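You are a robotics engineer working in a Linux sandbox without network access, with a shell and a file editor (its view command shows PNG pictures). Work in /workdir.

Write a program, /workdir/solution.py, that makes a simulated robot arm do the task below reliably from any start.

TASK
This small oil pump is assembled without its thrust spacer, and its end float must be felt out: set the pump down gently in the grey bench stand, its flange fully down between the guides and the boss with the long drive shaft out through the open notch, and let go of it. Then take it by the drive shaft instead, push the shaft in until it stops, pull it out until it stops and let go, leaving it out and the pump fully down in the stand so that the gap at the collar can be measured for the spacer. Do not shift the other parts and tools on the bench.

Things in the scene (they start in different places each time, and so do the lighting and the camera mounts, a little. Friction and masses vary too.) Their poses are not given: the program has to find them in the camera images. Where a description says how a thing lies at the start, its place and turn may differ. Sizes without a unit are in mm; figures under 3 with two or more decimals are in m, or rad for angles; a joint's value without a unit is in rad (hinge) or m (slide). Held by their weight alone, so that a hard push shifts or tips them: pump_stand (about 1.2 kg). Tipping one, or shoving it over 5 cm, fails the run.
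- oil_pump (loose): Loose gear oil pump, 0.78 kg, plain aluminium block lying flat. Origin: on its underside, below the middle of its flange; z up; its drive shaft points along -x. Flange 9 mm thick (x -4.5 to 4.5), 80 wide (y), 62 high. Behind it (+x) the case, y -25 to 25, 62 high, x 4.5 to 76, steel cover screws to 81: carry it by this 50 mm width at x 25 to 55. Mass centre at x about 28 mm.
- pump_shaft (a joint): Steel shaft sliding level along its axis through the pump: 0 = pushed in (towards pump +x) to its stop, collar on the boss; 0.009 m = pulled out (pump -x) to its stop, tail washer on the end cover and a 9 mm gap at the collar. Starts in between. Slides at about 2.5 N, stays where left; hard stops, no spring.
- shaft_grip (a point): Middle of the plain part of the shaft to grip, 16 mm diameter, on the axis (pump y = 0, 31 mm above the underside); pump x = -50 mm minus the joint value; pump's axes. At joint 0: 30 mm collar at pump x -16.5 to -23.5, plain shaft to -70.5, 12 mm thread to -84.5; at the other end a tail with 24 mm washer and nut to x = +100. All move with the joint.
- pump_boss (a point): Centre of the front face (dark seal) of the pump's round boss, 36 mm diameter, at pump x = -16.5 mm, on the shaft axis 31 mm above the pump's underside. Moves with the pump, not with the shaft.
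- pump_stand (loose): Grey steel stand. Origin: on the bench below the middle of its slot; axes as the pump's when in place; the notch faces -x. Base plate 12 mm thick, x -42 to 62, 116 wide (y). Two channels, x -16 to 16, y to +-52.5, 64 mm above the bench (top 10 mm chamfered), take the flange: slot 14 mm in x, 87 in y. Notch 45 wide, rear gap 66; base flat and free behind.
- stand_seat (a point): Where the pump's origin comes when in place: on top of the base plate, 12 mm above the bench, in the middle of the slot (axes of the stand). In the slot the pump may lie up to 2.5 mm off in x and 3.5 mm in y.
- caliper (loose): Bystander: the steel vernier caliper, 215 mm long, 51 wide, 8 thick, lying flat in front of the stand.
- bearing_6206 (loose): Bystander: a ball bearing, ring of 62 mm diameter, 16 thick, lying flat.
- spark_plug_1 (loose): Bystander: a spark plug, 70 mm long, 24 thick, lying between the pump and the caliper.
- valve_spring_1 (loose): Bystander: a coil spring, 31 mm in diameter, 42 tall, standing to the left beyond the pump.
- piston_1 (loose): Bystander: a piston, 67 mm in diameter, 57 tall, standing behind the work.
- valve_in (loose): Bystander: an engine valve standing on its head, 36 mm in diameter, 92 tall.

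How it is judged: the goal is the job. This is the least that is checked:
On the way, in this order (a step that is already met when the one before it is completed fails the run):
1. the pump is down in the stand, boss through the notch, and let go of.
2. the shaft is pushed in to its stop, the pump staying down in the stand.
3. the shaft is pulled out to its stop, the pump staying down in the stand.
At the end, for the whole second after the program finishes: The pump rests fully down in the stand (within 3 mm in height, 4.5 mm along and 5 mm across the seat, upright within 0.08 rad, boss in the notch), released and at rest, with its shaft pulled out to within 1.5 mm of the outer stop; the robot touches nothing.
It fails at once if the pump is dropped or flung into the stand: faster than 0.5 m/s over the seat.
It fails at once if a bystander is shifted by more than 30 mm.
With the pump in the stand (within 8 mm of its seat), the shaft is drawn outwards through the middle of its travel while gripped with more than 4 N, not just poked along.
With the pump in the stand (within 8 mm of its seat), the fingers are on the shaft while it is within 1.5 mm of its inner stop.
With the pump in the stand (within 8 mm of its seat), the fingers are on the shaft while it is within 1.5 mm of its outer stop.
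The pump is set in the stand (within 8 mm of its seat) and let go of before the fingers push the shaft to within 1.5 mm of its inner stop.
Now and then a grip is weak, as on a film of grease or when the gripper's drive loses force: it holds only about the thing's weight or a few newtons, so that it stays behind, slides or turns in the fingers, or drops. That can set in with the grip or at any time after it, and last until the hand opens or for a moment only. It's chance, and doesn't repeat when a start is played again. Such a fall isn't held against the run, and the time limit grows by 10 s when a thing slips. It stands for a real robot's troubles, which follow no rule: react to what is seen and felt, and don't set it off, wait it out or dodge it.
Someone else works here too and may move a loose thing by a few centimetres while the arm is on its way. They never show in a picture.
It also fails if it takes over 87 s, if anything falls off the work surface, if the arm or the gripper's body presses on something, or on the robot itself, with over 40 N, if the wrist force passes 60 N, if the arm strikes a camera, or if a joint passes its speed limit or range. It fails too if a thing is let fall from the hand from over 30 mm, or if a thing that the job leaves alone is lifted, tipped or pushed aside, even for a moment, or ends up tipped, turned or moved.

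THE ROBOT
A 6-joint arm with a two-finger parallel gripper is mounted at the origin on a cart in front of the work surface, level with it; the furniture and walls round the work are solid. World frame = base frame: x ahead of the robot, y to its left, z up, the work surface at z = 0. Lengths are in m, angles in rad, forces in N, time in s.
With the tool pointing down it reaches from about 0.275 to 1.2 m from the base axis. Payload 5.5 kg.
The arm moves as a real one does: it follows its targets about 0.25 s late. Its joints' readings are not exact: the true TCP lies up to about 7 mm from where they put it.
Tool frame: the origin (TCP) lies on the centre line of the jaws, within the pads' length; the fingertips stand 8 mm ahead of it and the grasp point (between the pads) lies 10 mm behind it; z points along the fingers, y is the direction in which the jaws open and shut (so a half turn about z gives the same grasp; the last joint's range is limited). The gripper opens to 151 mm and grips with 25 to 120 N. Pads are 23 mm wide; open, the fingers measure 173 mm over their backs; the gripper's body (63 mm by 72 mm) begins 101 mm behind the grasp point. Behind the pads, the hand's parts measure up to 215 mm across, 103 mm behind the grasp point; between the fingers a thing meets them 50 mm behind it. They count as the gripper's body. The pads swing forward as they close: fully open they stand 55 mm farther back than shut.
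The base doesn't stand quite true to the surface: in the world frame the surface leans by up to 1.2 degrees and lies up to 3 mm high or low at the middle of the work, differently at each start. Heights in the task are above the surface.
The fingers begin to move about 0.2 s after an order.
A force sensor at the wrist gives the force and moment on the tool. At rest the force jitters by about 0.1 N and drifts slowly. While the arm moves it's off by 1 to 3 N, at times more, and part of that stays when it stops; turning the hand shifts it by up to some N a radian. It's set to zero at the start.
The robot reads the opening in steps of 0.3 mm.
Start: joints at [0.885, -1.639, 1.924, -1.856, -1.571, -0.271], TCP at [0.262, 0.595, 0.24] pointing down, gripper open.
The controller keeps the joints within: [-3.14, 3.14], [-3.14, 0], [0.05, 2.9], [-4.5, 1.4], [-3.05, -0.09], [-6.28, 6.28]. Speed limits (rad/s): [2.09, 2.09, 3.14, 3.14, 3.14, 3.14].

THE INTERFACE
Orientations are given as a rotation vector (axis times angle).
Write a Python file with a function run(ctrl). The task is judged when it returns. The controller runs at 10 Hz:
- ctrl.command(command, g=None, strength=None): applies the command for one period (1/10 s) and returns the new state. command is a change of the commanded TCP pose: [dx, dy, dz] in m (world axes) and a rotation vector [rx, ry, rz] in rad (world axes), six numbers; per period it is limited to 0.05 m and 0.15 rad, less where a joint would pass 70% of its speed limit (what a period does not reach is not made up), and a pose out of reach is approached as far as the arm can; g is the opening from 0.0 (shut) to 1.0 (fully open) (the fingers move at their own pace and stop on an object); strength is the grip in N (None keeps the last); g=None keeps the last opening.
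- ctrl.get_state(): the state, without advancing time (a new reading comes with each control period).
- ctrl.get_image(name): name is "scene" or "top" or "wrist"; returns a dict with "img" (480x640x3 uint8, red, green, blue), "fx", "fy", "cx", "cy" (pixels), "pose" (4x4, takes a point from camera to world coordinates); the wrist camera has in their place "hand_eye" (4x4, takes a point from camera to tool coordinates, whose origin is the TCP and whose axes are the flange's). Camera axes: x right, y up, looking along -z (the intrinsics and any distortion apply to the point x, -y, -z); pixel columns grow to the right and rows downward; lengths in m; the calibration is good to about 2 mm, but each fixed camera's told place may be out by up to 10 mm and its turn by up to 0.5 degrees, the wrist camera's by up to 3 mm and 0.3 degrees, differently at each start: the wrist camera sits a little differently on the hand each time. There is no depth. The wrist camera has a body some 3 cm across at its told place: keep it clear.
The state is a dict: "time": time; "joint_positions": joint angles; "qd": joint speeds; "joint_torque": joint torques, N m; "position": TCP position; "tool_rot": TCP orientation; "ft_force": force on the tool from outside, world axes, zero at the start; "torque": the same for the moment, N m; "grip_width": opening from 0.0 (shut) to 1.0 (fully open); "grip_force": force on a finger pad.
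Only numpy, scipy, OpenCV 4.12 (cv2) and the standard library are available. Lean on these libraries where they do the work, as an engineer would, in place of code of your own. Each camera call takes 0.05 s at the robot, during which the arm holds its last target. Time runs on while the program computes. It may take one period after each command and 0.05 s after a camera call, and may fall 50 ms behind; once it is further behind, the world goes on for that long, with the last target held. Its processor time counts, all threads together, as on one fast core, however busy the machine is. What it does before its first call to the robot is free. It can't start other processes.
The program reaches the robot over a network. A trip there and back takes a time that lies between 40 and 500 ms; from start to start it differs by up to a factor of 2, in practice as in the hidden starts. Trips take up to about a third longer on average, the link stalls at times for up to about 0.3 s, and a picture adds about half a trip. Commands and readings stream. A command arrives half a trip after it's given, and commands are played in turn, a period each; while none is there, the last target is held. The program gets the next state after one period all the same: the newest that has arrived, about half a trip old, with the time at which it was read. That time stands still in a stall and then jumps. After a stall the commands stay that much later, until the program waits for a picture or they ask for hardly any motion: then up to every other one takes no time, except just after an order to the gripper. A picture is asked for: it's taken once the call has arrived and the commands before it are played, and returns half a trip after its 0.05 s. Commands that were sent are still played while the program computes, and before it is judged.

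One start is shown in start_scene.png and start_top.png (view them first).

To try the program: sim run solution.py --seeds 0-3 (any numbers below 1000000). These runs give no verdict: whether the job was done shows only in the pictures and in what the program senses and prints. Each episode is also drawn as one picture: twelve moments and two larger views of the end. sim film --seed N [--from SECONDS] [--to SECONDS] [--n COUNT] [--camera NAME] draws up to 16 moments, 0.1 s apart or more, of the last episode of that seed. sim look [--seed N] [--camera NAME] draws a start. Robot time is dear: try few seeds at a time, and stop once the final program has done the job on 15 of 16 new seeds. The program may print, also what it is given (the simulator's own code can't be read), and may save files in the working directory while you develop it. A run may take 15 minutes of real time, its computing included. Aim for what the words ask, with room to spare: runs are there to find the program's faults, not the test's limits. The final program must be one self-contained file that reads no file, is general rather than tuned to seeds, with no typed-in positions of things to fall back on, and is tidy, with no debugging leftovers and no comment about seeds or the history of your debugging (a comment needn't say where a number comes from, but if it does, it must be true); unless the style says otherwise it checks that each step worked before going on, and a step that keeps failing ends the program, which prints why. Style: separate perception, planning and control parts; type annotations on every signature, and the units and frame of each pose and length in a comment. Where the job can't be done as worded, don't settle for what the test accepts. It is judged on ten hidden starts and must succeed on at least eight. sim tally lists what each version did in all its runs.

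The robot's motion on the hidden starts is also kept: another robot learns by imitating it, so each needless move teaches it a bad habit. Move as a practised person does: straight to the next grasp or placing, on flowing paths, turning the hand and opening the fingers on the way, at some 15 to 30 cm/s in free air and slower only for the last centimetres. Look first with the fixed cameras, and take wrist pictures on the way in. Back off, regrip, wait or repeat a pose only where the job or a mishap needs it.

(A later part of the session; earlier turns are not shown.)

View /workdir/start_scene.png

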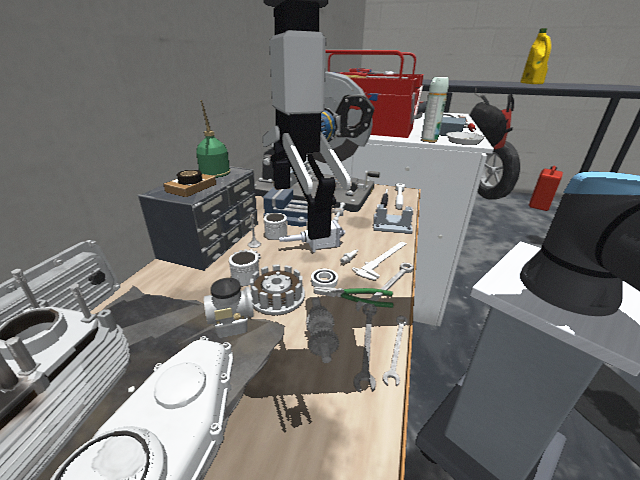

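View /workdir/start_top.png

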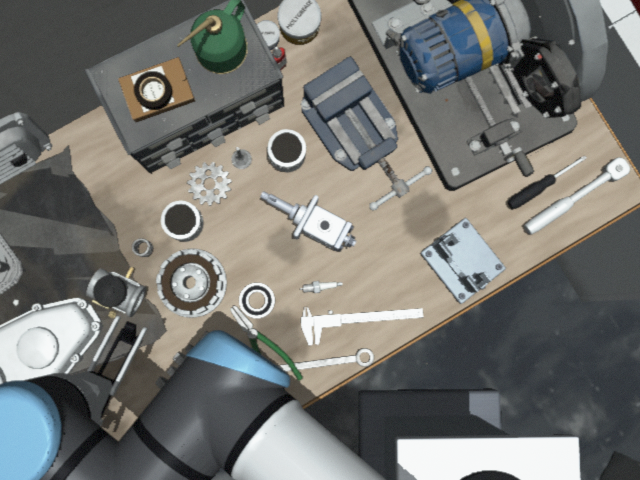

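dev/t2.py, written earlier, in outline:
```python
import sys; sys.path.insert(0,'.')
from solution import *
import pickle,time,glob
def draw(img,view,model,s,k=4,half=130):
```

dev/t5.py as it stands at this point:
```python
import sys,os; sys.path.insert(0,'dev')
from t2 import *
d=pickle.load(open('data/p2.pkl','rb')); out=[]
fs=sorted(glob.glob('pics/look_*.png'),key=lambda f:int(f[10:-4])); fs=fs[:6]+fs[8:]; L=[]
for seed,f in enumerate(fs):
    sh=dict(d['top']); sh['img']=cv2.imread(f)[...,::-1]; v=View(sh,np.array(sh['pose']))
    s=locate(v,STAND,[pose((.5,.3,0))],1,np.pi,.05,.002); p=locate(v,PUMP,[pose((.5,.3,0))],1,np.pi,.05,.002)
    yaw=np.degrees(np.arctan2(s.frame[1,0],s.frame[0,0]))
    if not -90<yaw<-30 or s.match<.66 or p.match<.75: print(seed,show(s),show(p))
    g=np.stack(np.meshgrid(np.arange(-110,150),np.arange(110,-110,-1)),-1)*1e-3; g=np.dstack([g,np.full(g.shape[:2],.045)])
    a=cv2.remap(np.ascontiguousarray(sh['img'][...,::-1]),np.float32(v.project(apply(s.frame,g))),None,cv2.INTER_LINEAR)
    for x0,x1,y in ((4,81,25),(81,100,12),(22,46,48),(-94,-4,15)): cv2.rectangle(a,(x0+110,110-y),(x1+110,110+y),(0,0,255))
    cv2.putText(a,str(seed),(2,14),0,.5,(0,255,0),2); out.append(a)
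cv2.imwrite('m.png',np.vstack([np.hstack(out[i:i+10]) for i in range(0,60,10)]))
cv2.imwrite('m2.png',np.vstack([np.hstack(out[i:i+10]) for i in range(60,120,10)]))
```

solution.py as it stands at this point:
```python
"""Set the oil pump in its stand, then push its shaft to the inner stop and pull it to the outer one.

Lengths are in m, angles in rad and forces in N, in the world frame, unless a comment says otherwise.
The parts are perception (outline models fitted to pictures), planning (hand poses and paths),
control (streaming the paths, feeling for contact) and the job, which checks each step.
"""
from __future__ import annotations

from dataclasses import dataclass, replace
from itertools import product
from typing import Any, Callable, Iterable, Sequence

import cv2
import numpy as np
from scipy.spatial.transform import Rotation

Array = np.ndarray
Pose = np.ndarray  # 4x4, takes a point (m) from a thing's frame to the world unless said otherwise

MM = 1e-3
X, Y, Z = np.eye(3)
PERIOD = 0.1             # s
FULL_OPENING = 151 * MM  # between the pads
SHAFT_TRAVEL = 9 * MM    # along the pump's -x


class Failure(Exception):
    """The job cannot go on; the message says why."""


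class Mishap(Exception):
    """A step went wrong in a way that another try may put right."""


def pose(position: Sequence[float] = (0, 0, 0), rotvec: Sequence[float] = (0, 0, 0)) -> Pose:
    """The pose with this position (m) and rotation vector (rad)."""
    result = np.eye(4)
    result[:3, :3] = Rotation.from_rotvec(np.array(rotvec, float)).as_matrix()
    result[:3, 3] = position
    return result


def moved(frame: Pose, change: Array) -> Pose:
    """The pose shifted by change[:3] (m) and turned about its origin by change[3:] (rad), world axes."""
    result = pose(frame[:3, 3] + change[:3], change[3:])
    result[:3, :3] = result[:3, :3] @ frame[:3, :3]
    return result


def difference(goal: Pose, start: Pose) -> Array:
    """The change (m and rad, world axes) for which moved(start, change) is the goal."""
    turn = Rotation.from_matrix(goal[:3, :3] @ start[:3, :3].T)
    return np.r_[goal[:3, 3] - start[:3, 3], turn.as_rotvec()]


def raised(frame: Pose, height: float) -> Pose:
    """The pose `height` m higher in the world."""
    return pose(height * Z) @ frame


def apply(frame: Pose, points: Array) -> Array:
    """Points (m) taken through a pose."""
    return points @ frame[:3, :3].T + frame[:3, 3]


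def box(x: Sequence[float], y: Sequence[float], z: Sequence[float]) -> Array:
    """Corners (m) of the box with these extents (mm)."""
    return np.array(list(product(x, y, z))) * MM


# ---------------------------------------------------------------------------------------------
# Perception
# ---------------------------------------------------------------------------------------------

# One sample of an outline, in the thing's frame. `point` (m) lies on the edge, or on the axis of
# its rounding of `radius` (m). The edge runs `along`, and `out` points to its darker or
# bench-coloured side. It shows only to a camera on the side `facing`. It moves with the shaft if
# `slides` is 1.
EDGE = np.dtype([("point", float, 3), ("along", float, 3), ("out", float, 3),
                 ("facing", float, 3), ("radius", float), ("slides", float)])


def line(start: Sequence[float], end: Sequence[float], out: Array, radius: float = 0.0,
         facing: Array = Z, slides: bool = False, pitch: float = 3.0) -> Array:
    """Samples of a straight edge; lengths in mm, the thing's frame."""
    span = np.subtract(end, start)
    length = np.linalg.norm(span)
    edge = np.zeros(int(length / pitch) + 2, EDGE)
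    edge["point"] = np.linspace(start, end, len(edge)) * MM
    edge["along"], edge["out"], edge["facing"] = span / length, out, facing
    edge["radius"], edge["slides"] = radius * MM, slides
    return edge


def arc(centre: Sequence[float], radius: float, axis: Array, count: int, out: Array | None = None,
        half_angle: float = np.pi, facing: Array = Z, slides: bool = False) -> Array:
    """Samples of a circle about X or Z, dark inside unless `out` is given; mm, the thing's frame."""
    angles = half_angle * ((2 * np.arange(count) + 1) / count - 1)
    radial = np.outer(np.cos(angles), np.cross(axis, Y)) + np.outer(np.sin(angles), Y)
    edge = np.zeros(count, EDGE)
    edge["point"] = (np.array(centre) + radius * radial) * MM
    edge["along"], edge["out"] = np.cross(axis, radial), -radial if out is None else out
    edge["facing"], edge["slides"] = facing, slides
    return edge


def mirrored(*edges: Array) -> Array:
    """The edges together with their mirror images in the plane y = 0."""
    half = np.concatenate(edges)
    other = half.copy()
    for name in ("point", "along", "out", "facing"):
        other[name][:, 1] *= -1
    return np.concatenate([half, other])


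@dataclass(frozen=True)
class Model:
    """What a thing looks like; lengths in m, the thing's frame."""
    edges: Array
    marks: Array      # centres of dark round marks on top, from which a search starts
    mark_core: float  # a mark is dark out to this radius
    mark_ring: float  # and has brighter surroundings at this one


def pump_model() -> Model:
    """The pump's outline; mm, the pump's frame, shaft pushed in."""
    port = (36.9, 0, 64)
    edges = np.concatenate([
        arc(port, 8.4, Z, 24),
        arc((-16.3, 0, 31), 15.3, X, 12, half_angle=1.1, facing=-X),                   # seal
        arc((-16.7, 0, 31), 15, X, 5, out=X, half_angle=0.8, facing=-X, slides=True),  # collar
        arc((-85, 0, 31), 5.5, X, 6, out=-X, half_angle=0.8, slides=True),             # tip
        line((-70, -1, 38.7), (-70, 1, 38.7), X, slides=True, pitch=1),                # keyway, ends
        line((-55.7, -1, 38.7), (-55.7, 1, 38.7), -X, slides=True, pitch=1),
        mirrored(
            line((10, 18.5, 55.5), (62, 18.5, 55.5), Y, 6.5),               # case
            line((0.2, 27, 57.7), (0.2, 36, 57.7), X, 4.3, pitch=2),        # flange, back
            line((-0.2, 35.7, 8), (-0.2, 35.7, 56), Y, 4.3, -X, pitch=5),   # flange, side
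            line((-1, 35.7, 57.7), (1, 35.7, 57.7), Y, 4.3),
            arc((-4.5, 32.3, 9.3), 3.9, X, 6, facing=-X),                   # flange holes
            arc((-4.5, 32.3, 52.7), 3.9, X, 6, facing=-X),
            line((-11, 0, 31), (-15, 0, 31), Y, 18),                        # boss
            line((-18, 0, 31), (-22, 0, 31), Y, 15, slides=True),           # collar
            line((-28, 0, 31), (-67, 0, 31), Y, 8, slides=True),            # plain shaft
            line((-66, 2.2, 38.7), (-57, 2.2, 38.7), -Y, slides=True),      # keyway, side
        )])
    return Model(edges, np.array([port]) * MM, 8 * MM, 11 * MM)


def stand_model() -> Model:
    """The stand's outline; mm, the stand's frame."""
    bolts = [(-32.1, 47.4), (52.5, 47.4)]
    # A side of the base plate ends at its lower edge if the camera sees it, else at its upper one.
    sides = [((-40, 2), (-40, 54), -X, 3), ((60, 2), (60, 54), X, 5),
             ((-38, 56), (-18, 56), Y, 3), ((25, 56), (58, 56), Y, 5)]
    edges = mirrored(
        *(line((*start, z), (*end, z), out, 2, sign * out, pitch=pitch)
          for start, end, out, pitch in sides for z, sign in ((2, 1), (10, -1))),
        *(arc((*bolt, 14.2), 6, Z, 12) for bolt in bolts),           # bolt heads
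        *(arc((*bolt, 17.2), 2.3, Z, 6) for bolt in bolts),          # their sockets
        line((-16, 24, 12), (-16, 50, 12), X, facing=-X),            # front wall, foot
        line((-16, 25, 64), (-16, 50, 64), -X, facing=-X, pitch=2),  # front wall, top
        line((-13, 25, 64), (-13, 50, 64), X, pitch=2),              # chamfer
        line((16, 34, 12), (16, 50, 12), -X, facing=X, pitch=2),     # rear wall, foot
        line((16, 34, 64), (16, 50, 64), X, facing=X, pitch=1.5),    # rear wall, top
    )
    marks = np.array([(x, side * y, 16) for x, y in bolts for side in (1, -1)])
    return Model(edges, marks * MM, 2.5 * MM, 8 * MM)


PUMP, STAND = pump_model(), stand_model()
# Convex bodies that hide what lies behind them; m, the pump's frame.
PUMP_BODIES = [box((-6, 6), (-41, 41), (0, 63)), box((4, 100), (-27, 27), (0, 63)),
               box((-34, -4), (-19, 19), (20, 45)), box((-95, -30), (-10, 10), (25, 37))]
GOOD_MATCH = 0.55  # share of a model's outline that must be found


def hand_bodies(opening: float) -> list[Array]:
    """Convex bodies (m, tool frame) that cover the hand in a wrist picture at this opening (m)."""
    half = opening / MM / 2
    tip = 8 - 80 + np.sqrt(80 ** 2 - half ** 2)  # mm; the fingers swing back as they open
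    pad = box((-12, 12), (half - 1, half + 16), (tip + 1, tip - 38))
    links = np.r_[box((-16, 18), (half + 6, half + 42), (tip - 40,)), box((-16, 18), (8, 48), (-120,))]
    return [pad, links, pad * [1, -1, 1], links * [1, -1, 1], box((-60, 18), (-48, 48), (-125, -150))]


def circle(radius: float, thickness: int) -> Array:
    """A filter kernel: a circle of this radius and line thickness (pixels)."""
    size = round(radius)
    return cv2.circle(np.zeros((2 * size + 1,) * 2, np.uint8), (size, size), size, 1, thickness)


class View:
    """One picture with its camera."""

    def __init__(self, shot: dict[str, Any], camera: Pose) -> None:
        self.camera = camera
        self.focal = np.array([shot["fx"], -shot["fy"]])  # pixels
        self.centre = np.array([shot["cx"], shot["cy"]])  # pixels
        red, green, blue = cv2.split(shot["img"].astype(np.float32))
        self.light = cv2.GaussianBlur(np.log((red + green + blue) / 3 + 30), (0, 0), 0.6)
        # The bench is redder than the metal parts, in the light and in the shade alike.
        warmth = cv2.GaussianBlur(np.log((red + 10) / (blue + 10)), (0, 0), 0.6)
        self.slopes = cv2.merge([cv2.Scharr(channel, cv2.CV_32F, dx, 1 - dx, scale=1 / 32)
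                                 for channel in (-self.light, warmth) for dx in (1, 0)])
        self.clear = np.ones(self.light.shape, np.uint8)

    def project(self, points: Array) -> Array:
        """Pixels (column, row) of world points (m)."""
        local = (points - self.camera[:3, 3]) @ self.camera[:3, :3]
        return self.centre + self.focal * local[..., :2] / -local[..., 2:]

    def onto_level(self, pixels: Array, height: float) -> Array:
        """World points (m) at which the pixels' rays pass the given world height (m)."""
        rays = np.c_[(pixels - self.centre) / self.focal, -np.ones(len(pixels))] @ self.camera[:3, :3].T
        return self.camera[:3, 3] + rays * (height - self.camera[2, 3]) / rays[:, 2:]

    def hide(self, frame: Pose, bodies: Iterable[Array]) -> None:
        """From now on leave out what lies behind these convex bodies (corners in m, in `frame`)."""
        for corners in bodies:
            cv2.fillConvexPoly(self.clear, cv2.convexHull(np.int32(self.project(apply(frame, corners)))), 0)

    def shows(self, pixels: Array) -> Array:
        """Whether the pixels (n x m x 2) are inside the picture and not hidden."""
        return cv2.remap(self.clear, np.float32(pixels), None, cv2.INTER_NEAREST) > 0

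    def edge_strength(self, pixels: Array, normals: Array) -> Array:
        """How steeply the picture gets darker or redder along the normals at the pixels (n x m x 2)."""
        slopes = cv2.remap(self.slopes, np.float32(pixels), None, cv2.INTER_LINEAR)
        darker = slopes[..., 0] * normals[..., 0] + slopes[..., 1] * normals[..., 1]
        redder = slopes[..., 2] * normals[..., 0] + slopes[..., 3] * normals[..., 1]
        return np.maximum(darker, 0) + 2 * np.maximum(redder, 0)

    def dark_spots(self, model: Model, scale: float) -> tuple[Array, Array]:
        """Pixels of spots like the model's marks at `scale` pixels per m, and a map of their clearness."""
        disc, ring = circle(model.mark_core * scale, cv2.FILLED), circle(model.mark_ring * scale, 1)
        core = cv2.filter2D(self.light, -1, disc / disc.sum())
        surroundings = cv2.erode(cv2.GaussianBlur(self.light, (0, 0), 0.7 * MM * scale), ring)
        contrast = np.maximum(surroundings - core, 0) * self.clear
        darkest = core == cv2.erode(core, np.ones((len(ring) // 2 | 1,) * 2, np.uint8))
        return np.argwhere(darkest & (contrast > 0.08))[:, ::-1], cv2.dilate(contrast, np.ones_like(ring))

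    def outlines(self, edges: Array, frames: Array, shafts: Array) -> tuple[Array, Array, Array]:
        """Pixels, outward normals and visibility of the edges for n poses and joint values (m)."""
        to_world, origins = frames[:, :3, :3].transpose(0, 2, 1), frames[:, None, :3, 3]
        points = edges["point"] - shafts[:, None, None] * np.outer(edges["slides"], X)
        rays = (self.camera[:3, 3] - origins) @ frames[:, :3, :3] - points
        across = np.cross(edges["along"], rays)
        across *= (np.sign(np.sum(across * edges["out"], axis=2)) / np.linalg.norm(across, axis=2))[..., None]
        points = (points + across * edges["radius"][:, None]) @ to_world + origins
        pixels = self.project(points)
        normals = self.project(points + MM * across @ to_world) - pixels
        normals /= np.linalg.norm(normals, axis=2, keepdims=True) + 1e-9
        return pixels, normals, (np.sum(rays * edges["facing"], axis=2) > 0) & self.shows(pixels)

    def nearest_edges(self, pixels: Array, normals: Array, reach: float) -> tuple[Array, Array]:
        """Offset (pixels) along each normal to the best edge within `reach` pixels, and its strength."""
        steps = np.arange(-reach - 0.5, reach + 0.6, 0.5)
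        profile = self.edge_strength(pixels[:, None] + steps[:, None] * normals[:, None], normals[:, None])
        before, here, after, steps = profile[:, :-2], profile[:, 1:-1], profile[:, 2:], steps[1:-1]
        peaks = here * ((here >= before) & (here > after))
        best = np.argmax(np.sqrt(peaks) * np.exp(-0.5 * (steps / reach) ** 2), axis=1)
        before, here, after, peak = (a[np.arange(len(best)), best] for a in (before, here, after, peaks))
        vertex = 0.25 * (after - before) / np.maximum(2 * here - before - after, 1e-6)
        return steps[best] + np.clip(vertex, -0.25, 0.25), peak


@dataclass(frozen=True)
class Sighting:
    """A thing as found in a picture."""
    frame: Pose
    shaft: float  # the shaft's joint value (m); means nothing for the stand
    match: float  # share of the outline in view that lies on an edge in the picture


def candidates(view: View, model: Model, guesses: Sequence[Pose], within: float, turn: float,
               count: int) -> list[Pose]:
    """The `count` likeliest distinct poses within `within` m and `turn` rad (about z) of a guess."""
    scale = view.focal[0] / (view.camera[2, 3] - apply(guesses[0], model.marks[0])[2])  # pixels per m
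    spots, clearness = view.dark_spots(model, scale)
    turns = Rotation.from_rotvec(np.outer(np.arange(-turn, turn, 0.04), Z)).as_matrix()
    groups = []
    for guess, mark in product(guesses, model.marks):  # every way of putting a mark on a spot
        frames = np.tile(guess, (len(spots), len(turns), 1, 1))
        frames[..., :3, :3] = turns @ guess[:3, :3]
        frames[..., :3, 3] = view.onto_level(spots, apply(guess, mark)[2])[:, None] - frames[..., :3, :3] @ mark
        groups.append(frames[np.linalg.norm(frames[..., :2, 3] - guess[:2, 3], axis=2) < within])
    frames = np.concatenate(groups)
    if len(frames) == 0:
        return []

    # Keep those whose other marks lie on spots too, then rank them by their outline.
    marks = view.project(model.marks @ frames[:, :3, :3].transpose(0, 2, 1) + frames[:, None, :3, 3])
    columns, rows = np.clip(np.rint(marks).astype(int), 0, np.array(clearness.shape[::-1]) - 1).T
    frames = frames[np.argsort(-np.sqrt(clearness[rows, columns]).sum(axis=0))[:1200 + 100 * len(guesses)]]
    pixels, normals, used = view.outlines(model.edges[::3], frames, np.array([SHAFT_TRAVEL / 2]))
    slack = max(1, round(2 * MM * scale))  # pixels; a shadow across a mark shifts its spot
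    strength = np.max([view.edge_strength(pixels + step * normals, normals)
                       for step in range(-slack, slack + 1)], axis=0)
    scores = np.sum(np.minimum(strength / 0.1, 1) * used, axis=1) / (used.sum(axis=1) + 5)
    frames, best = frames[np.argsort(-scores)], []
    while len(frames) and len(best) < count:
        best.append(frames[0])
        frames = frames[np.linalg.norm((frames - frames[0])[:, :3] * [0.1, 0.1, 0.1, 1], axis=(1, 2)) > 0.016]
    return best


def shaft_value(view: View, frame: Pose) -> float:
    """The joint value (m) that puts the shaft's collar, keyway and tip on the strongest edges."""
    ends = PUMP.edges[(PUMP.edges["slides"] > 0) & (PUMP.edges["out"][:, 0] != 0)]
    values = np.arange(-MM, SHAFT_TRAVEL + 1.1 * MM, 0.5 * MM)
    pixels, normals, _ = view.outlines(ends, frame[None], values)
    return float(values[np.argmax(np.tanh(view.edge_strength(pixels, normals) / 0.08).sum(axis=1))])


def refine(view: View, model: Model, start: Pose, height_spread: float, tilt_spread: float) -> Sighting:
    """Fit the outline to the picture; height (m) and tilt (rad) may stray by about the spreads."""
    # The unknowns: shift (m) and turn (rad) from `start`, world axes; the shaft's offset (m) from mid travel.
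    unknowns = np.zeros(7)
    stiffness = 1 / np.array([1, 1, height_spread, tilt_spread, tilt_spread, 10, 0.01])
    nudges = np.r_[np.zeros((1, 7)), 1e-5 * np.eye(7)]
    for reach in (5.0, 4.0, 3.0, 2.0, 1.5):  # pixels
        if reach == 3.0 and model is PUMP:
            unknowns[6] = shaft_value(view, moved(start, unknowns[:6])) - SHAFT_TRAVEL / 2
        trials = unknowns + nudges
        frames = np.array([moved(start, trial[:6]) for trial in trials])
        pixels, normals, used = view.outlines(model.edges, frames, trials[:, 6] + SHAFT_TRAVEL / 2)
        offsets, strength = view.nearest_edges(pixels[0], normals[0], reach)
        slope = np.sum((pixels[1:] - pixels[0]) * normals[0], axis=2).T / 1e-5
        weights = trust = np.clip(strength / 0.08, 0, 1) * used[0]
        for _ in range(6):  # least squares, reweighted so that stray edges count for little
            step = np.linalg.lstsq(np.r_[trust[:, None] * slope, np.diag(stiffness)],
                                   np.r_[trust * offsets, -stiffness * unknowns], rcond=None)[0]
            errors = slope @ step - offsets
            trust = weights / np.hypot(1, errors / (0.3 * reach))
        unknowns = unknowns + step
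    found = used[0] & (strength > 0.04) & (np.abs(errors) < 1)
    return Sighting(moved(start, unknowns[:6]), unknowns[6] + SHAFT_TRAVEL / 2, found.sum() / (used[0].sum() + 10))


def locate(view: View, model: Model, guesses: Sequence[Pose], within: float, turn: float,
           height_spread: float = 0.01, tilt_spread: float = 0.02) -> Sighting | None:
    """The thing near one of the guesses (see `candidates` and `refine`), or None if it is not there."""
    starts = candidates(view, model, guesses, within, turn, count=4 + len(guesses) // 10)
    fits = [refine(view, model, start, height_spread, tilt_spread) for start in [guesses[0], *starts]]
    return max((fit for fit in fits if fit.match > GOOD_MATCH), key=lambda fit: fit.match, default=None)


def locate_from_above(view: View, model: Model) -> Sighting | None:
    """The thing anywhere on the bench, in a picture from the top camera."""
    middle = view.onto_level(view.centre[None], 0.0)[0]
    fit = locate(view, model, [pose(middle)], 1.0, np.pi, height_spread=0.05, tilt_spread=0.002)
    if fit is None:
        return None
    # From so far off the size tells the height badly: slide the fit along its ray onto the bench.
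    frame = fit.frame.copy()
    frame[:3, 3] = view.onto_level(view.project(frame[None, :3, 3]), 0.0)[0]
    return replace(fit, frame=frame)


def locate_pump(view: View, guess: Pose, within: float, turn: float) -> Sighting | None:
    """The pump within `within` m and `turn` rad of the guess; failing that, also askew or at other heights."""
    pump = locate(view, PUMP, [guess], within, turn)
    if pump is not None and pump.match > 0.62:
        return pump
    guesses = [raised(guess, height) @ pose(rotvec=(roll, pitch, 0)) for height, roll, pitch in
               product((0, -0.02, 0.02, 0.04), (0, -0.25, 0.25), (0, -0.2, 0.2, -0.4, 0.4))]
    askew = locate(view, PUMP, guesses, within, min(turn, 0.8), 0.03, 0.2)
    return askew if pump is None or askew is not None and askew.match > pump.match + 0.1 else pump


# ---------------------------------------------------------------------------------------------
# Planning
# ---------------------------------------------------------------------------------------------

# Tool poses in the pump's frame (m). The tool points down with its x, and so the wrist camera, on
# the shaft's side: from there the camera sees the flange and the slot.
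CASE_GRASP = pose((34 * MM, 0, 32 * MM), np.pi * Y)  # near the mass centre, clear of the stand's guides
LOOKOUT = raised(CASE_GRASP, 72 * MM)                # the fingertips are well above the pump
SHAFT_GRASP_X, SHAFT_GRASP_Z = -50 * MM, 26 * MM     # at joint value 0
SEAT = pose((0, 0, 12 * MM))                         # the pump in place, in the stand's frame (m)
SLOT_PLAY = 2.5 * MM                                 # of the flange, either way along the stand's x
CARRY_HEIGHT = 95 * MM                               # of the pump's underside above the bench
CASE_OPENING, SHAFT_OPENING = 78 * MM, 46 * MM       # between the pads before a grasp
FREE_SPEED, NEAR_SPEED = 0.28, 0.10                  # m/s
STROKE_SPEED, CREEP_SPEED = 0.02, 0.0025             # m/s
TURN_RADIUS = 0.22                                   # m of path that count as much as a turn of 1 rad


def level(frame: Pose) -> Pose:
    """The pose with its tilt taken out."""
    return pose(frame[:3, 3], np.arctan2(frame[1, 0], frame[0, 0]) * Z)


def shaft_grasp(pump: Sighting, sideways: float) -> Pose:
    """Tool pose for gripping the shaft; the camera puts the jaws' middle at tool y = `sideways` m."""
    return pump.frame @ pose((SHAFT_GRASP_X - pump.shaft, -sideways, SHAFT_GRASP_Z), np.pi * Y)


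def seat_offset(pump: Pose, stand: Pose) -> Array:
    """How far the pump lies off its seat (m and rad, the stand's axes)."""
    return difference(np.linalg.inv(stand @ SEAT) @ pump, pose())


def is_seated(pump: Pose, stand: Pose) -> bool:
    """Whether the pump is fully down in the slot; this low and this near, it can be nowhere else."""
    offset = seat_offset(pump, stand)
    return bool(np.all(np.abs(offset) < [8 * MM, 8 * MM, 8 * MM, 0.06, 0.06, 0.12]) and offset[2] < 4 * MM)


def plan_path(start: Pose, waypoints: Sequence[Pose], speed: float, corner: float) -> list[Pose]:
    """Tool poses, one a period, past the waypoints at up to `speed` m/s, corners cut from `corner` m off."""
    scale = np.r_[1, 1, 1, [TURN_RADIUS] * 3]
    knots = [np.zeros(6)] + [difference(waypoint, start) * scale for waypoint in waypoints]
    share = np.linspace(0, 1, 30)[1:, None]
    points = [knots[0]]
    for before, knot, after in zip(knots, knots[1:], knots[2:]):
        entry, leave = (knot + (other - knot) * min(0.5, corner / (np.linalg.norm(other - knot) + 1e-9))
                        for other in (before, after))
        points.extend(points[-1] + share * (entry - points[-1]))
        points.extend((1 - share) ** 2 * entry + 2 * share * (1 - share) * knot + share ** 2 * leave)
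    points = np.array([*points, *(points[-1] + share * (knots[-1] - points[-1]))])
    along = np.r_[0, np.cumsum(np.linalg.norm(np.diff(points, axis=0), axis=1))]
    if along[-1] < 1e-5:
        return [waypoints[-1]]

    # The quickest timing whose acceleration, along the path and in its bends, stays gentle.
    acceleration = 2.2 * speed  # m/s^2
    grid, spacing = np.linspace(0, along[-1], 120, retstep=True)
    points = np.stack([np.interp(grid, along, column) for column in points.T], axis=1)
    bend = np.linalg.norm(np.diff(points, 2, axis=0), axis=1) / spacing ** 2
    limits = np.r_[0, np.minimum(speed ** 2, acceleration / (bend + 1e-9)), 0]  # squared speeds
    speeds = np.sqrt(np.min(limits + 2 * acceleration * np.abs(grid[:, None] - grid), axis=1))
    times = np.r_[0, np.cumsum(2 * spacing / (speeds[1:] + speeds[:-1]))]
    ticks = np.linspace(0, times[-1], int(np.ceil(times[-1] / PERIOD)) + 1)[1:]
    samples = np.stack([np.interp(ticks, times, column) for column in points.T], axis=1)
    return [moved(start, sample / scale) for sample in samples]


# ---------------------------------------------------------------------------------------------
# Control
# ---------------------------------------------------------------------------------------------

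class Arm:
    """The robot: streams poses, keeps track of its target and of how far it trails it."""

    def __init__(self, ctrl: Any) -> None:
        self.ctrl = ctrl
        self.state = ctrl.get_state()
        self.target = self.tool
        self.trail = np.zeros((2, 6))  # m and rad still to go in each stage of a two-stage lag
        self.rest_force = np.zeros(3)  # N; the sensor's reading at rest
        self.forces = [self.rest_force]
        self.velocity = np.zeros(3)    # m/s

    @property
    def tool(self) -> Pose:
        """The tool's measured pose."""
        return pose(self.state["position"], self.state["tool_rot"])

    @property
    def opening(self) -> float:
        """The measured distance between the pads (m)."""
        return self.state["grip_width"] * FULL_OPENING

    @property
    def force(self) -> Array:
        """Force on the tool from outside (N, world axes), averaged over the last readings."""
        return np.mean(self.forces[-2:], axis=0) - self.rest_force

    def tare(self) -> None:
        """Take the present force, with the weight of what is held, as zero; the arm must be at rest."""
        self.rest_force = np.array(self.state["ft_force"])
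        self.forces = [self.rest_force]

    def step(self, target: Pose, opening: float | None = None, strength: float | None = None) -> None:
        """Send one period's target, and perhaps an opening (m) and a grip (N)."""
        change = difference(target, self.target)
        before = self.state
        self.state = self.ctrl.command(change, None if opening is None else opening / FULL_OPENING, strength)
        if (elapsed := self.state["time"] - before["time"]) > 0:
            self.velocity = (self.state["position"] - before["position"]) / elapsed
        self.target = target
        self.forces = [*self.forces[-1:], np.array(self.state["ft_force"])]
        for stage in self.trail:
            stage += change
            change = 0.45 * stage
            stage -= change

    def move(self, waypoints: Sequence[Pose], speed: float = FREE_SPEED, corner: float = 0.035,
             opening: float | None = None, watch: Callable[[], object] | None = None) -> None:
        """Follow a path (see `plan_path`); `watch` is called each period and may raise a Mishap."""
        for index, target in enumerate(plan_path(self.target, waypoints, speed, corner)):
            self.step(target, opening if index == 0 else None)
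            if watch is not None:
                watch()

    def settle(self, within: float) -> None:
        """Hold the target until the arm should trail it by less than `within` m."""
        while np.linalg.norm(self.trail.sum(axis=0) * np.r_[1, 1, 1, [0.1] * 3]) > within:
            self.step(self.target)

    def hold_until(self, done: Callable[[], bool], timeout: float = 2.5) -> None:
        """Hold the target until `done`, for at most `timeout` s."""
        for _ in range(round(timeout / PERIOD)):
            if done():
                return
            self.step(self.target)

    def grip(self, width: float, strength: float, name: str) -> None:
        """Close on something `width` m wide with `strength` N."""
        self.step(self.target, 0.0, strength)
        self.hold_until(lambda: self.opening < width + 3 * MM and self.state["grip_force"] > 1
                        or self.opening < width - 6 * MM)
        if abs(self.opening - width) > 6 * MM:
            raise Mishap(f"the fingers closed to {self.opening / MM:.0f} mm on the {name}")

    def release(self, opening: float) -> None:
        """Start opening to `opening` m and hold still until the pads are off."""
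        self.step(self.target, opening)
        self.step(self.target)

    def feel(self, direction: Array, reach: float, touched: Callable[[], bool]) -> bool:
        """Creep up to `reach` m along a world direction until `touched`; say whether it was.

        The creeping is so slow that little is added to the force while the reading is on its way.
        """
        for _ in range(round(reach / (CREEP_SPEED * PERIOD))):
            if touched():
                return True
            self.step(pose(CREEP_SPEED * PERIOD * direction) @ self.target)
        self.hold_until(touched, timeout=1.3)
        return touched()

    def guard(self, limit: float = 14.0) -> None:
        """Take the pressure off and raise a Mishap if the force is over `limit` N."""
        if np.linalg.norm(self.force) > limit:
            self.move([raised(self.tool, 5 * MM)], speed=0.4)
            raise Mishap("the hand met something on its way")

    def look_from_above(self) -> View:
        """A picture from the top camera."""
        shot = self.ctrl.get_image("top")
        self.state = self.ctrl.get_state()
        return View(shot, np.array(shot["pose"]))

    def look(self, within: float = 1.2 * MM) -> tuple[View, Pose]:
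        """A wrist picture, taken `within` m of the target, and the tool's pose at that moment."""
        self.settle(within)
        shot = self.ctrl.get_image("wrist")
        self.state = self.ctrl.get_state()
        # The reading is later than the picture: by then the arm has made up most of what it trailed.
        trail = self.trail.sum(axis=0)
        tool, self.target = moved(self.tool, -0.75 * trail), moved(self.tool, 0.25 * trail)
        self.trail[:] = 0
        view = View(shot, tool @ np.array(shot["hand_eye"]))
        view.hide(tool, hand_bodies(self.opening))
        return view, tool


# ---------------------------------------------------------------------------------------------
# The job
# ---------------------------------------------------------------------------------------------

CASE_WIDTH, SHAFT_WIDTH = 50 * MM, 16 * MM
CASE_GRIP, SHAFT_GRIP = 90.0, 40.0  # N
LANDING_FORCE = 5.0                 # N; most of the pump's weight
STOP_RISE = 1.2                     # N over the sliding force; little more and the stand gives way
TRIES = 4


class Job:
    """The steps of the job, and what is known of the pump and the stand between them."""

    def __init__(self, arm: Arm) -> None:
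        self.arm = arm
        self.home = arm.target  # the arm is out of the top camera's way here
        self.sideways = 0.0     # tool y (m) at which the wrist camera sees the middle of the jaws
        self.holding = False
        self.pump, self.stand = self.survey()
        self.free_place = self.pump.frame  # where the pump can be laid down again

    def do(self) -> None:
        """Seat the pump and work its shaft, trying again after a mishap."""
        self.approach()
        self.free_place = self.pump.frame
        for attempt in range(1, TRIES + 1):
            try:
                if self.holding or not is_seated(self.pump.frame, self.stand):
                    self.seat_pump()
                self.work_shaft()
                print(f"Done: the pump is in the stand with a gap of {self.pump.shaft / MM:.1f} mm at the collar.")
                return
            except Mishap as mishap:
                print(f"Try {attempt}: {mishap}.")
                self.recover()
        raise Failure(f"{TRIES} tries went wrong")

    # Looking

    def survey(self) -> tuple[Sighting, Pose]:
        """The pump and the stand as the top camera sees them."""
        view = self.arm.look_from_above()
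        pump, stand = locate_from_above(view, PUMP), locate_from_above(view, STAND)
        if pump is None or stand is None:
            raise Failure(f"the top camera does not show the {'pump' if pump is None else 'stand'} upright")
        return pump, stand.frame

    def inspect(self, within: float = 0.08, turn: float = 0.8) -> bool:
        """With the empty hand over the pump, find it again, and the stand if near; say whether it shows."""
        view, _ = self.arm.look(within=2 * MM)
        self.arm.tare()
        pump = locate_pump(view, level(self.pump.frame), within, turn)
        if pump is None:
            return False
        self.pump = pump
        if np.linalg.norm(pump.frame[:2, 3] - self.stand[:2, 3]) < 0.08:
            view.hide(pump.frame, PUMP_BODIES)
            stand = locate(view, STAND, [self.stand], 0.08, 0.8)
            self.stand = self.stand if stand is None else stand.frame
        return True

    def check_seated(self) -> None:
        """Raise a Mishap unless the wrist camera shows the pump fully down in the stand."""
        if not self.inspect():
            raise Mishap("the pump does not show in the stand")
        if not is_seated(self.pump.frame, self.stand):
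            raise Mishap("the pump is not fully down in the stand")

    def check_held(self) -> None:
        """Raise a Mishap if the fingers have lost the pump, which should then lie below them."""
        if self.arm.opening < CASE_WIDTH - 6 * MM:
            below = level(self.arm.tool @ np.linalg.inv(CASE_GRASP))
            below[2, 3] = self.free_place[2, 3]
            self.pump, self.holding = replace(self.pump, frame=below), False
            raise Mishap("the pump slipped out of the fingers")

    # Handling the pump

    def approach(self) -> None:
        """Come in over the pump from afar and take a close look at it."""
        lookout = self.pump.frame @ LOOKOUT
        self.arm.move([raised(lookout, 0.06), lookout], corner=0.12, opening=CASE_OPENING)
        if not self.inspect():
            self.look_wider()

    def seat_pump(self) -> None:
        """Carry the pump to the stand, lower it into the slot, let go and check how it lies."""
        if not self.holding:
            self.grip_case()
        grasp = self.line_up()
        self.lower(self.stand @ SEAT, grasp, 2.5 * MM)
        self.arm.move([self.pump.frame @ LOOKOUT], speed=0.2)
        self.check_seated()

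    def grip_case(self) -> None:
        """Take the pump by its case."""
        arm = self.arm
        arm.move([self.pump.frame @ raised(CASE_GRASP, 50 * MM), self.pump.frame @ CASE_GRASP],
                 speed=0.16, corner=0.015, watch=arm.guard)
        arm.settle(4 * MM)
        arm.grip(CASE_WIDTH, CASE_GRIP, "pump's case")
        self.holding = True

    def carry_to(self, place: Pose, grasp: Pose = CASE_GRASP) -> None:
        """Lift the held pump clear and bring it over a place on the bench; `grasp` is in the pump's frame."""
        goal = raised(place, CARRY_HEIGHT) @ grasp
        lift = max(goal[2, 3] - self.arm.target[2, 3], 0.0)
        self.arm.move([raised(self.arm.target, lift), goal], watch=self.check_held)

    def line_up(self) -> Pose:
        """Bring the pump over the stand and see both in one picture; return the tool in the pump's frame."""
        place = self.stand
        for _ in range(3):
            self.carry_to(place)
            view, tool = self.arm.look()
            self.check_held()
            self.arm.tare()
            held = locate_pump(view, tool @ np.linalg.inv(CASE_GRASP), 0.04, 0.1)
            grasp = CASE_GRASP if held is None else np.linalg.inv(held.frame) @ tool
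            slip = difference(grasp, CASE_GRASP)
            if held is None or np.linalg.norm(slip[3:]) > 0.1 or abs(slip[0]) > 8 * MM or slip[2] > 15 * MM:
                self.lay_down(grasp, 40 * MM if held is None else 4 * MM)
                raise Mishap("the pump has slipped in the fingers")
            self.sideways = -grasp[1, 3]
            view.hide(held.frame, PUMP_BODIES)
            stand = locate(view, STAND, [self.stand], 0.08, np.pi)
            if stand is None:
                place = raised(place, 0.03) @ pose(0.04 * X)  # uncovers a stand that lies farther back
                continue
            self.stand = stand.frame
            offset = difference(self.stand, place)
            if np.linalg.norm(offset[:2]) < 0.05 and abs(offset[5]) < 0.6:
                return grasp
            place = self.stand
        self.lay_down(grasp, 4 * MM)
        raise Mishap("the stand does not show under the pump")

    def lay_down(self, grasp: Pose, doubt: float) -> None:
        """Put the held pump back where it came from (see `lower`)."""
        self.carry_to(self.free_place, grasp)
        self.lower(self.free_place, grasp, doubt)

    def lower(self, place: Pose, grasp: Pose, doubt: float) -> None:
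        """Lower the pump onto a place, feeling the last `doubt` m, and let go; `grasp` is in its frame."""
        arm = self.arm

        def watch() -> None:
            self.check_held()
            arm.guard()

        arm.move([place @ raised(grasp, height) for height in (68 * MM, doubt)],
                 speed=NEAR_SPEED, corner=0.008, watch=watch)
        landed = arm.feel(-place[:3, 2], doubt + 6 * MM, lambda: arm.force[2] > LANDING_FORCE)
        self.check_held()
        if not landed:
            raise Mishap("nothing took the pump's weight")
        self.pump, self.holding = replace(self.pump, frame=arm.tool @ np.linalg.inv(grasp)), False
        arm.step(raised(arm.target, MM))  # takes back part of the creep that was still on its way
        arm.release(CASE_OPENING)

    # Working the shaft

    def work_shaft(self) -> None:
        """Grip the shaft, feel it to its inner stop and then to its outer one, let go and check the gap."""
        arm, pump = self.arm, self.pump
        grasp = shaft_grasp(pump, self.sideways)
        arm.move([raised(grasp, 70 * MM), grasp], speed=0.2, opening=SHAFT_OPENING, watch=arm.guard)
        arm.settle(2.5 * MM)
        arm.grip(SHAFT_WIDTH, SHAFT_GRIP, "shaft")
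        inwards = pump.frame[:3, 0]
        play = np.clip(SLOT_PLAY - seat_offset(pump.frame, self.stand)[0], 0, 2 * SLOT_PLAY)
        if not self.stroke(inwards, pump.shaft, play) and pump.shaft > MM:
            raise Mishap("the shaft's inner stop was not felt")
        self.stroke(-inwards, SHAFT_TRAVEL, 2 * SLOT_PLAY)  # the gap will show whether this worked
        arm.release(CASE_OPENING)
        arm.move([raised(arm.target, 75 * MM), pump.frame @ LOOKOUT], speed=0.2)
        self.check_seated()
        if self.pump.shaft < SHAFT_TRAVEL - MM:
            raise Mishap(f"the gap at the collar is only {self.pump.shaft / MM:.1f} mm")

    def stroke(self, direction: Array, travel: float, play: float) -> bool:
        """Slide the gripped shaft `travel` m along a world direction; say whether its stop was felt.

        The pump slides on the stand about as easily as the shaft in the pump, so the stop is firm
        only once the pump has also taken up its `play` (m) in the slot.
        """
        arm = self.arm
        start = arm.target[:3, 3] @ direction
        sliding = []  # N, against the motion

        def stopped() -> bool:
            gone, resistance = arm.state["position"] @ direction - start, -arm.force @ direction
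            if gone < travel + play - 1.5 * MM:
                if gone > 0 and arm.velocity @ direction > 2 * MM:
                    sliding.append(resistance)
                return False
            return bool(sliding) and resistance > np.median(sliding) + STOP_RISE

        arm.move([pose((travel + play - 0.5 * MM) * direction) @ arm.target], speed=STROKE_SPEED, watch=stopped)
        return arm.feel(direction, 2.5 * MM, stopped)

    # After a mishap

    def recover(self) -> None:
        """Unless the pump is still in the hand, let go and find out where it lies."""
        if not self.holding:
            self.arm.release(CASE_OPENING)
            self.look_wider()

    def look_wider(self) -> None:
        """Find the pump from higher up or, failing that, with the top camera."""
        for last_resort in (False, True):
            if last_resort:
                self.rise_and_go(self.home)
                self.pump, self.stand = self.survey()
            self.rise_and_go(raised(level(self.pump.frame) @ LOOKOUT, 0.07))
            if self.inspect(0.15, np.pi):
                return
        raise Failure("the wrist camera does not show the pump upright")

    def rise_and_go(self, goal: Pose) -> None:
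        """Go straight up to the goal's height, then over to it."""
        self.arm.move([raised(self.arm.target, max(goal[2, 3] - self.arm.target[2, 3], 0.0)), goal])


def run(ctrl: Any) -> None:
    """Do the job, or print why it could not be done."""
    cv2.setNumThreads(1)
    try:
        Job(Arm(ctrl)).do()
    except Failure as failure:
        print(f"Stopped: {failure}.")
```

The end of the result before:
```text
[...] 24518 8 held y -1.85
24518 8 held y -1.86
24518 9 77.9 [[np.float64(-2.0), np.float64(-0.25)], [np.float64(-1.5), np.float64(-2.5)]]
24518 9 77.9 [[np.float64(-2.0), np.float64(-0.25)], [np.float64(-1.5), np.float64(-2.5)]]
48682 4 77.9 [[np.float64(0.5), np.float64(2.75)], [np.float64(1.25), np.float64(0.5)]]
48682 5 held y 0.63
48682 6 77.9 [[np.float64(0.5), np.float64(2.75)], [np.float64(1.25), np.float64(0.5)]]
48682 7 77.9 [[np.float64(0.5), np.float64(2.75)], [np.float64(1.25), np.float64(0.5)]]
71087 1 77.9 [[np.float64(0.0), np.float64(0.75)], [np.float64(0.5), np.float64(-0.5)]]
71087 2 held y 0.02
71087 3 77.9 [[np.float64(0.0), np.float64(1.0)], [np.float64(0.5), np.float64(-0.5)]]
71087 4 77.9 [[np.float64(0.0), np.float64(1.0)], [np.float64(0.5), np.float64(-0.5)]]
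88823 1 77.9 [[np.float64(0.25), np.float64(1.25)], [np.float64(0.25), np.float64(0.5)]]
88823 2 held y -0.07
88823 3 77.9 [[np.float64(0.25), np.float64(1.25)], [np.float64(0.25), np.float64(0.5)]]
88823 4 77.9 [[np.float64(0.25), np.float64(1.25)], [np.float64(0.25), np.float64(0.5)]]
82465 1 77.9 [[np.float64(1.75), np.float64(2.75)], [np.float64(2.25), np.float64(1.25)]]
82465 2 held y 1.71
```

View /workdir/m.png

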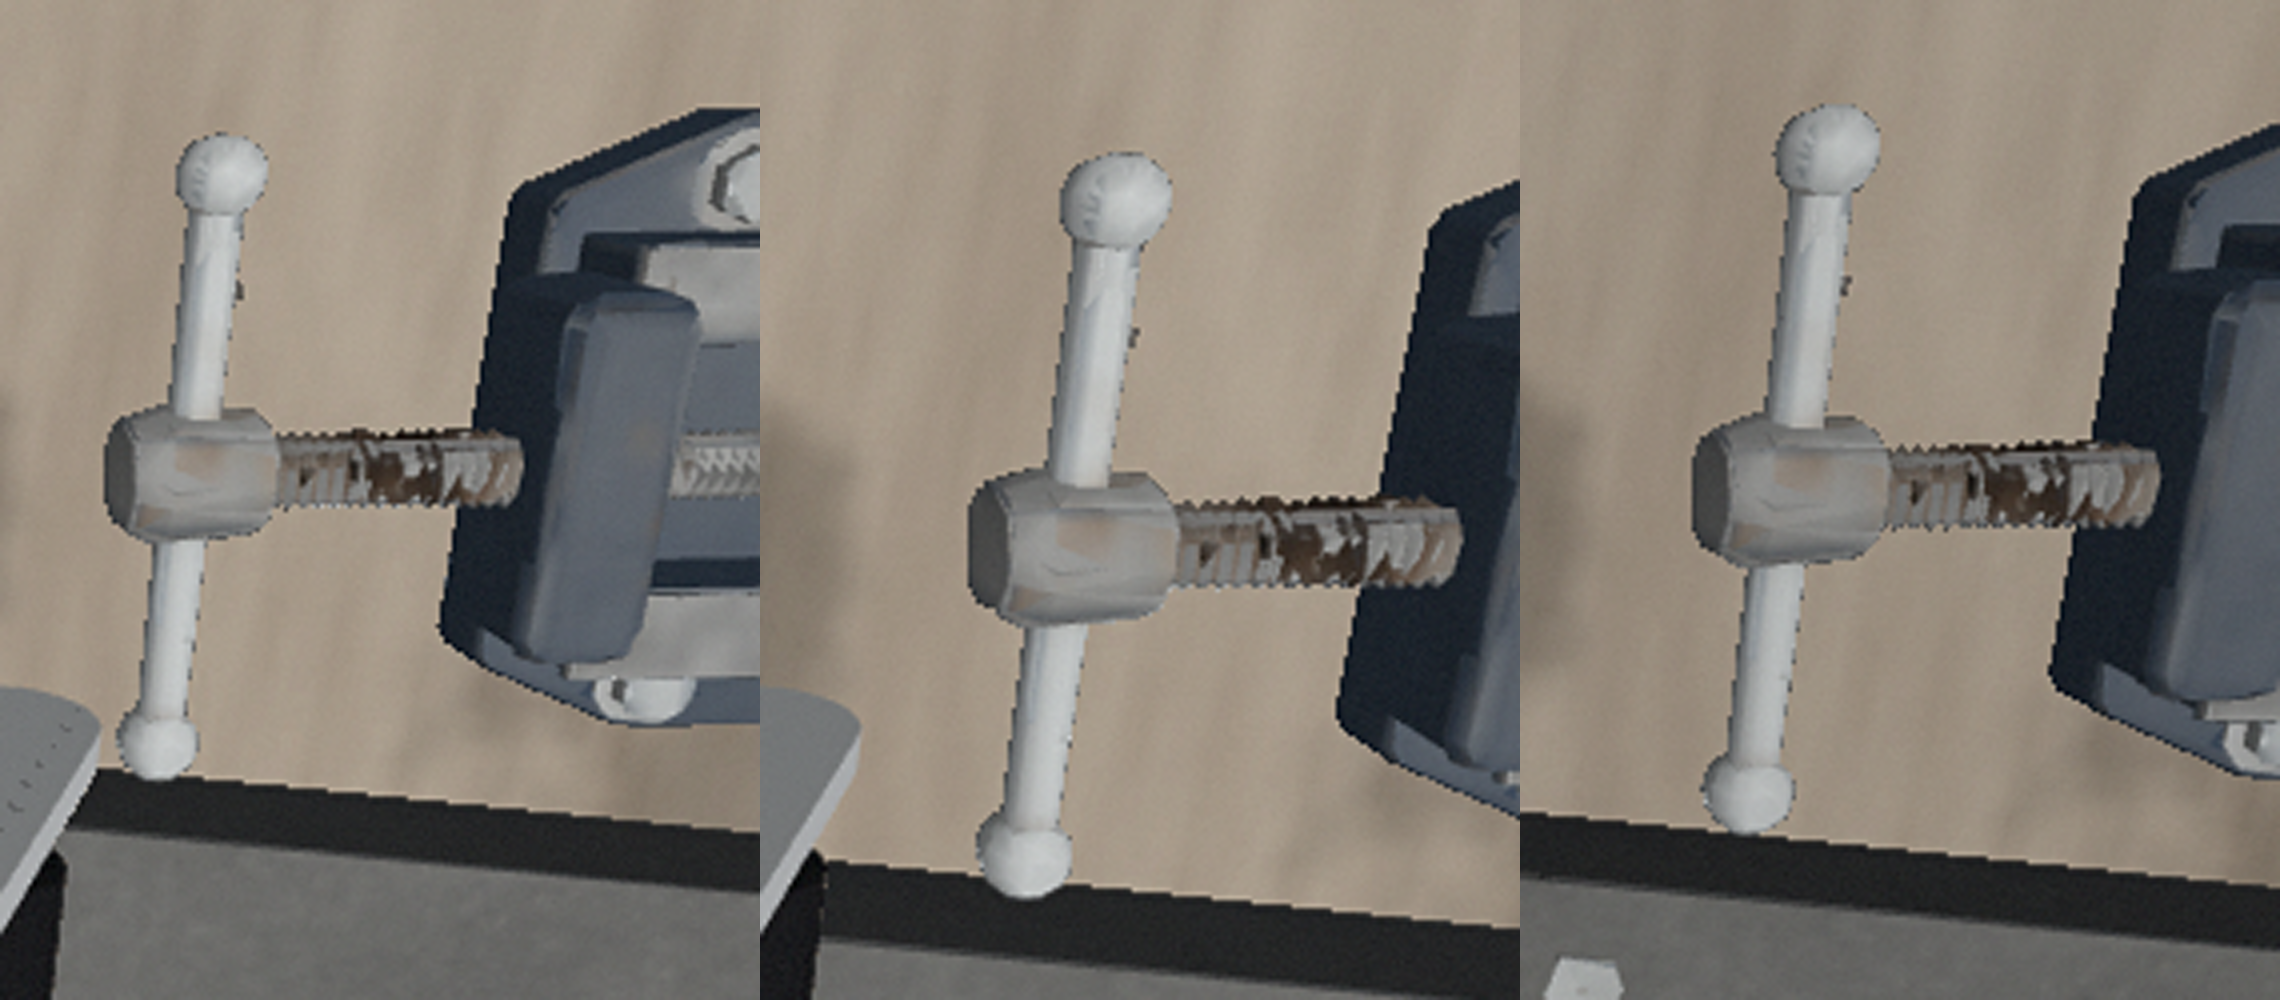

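```bash
cd /workdir; cat > dev/t7.py <<'E'
import sys,os; sys.path.insert(0,'dev')
from t2 import *
from scipy.optimize import least_squares
d=pickle.load(open('data/p2.pkl','rb'))
def V(i):
    im,s=d['pics'][i]; return View(im,pose(s['position'],s['tool_rot'])@np.array(im['hand_eye']))
px=lambda x,y,k,top:((x-760*k+.5)/4-.5+450,(y+.5)/4-.5+top)
Vs=[V(0),V(1),V(7)]; B=[]
for pts in (((222,173),(1116,200),(1828,149)),((157,742),(1024,855),(1747,795)),((195,473),(1078,549),(1793,488))):
    P=[px(*p,k,t) for k,(p,t) in enumerate(zip(pts,(110,110,80)))]
    r=least_squares(lambda X:np.concatenate([v.project(X)-p for v,p in zip(Vs,P)]),[.55,.1,.04]); B.append(r.x); dep=-((r.x-Vs[1].camera[:3,3])@Vs[1].camera[:3,2]); print(r.x*1e3,np.abs(r.fun).max(),'mm/4px',dep/427.6/4*1e3)
print(np.linalg.norm(B[0]-B[1]))
t=View(d['top'],np.array(d['top']['pose']))
for z in (.03,.04,.05):
  a=t.onto_level(np.array([(260+(1816-1011)*1.246/7.5-.4,170+238*1.246/7.5-.4),(260+(2150-1011)*1.246/7.5-.4,170+22*1.246/7.5-.4)]),z); print(a*1e3,np.linalg.norm(a[0]-a[1]))
E
python3 dev/t7.py
```

```text
[557.24865024 194.66076247  45.92469747] 0.5060455732614173 mm/4px 0.1555426097307034
[622.78388267  98.0938742   39.88257919] 0.5362228909638134 mm/4px 0.1797183679809807
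[587.82262719 147.60186798  48.73983598] 0.6639075181830094 mm/4px 0.1639887573109181
0.11686119027501313
[[559.31862835 196.75970762  30.        ]
 [622.08931827  99.68267616  30.        ]] 0.11560324195296862
[[558.16907483 197.62857395  40.        ]
 [620.47027824 101.27761952  40.        ]] 0.11473860015089503
[[557.01952131 198.49744027  50.        ]
 [618.85123821 102.87256289  50.        ]] 0.11387395834882147
```

```bash
cd /workdir; python3 - <<'E'
s=open('solution.py').read()
def between(a,b,new):
    global s
    i=s.index(a); j=s.index(b,i); s=s[:i]+new+s[j:]
def rep(a,b):
    global s
    assert a in s,a
    s=s.replace(a,b)
between("    marks: Array ","\n\ndef pump_model",'''    marks: Array             # centres of round marks on top, from which a search starts
    mark_core: float         # a mark reaches out to this radius
    mark_ring: float         # and its surroundings are at this one
    dark_marks: bool = True  # the marks are darker than all around them; if not, greyer than the bench
''')
rep("PUMP, STAND = pump_model(), stand_model()",'''def handle_model() -> Model:
    """The outline of the vice's handle; mm, origin on the bench below its hub, y along its bar."""
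    edges = mirrored(
        *(line((0, 15, 36), (0, 48, 36), side, 4.2, pitch=2) for side in (X, -X)),  # bar
        *(line((0, 56, 36), (0, 60, 36), side, 7, pitch=2) for side in (X, -X)),    # ball
        line((-2, 58, 36), (2, 58, 36), Y, 7, pitch=2),
        *(line((6 * side, 0, 36), (10 * side, 0, 36), Y, 12, pitch=2) for side in (1, -1)),  # hub
    )
    return Model(edges, np.array([(0, 58, 36)]) * MM, 6 * MM, 12 * MM, dark_marks=False)


PUMP, STAND, HANDLE = pump_model(), stand_model(), handle_model()''')
rep("        warmth = cv2.Gauss","        self.warmth = cv2.Gauss")
rep("(-self.light, warmth)","(-self.light, self.warmth)")
rep("dark_spots","spots")
between("        core = cv2.filter2D","        contrast = np.maximum",'''        core = cv2.filter2D(self.light if model.dark_marks else self.warmth, -1, disc / disc.sum())
        if model.dark_marks:
            surroundings = cv2.erode(cv2.GaussianBlur(self.light, (0, 0), 0.7 * MM * scale), ring)
        else:
            surroundings = cv2.filter2D(self.warmth, -1, ring / ring.sum())
''')
rep("def locate_pump(",'''def locate_handle(view: View, stand: Pose) -> Pose | None:
    """The vice's handle in the stand's frame, if the top camera shows it near the stand's back."""
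    fit = locate(view, HANDLE, [stand @ pose(0.07 * X)], 0.09, np.pi, height_spread=MM, tilt_spread=0.002)
    return None if fit is None else np.linalg.inv(stand) @ fit.frame


def jaw_offset(view: View, tool: Pose, opening: float) -> float:
    """Tool y (m) at which a wrist picture shows the middle between the open fingertips."""
    half, tip = opening / MM / 2, fingertip(opening) / MM
    shifts = np.arange(-6, 6.1, 0.25) * MM
    frames = np.array([tool @ pose(shift * Y) for shift in shifts])
    found = []
    for side in (1, -1):
        edge = line((5, side * half, tip), (-7, side * half, tip), side * Y, pitch=1)
        pixels, normals, _ = view.outlines(edge, frames, np.zeros(1))
        found.append(shifts[np.argmax(view.edge_strength(pixels, normals).sum(axis=1))])
    return float(np.mean(found)) if abs(found[0] - found[1]) < 3 * MM else 0.0


def locate_pump(''')
rep('''def hand_bodies(''','''def fingertip(opening: float) -> float:
    """Tool z (m) of the fingertips, which swing back on 80 mm links as they open to `opening` m."""
    return 8 * MM - 80 * MM + np.sqrt((80 * MM) ** 2 - (opening / 2) ** 2)


def hand_bodies(''')
between("    half = opening / MM / 2\n","    pad = box","    half, tip = opening / MM / 2, fingertip(opening) / MM\n")
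rep("def plan_path(",'''def clearing_shift(handle: Pose | None) -> float:
    """The least slide (m, along its y) of the stand that takes the pump's place out from under the handle.

    `handle` is in the stand's frame.
    """
    if handle is None:
        return 0.0
    along = np.linspace(-58, 58, 59)  # mm
    bar = apply(handle, np.outer(along, Y) * MM)[:, :2] / MM
    radii = np.select([np.abs(along) < 4, np.abs(along) > 56], [16, 7.5], 4.5)  # mm; hub, ball, bar
    # Half lengths (mm) about a centre x (mm) of the pump's case and tail, and of the opened fingers.
    footprints = [(43, 41, 26), (91, 12, 13), (34, 12, 45)]
    for shift in sorted(range(-MAX_SHIFT_MM, MAX_SHIFT_MM + 1), key=abs):
        gaps = [np.linalg.norm(np.maximum(np.abs(bar - (x, shift)) - half, 0), axis=1) - radii
                for x, *half in footprints]
        if np.min(gaps) > 3:
            return shift * MM
    raise Failure("the vice's handle is in the pump's way, and the stand may not be slid far enough")


def plan_path(''')
rep("CARRY_HEIGHT = 95","MAX_SHIFT_MM = 44                                    # the stand may be slid no farther\nCARRY_HEIGHT = 95")
open('solution.py','w').write(s)
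E
cat > dev/t5.py <<'E'
import sys,os; sys.path.insert(0,'dev')
from t2 import *
import solution
d=pickle.load(open('data/p2.pkl','rb')); out=[]; solution.MAX_SHIFT_MM=90
fs=sorted(glob.glob('pics/look_*.png'),key=lambda f:int(f[10:-4])); fs=fs[:6]+fs[8:]; L=[]
for seed,f in enumerate(fs):
    sh=dict(d['top']); sh['img']=cv2.imread(f)[...,::-1]; v=View(sh,np.array(sh['pose']))
    s=locate(v,STAND,[pose((.5,.3,0))],1,np.pi,.05,.002)
    t=time.time(); h=locate(v,HANDLE,[s.frame@pose(.07*X)],.09,np.pi,MM,.002)
    if h: H=np.linalg.inv(s.frame)@h.frame; print(seed,round(h.match,2),np.round(h.frame[:2,3]*1e3),np.round(H[:2,3]*1e3),round(np.degrees(np.arctan2(H[1,0],H[0,0]))),clearing_shift(H),round(time.time()-t,3))
E
OMP_NUM_THREADS=1 python3 dev/t5.py
```

```text
8 0.92 [602. 171.] [96. 73.] -100 0.0 0.051
13 0.72 [621. 156.] [76. 19.] -75 -0.052000000000000005 0.052
29 0.92 [586. 158.] [49. 86.] -95 0.0 0.056
34 0.92 [621. 167.] [61. 78.] -101 0.0 0.052
35 0.91 [598. 165.] [92. 63.] -107 0.0 0.04
42 0.92 [580. 166.] [85. 76.] 71 0.0 0.05
45 0.92 [591. 169.] [73. 78.] -110 0.0 0.047
75 0.81 [587. 173.] [106.  33.] -73 -0.039 0.051
76 0.84 [617. 154.] [97. 15.] -97 -0.034 0.052
79 0.92 [577. 176.] [59. 71.] -94 0.0 0.046
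84 0.92 [578. 163.] [85. 74.] -104 0.0 0.06
85 0.92 [606. 160.] [49. 91.] -86 0.0 0.048
89 0.75 [595. 167.] [71. -6.] -105 -0.053 0.063
96 0.82 [610. 169.] [105.  42.] -95 -0.009000000000000001 0.057
98 0.92 [593. 155.] [58. 78.] -77 0.0 0.044
105 0.91 [619. 151.] [27. 80.] 93 0.0 0.059
```

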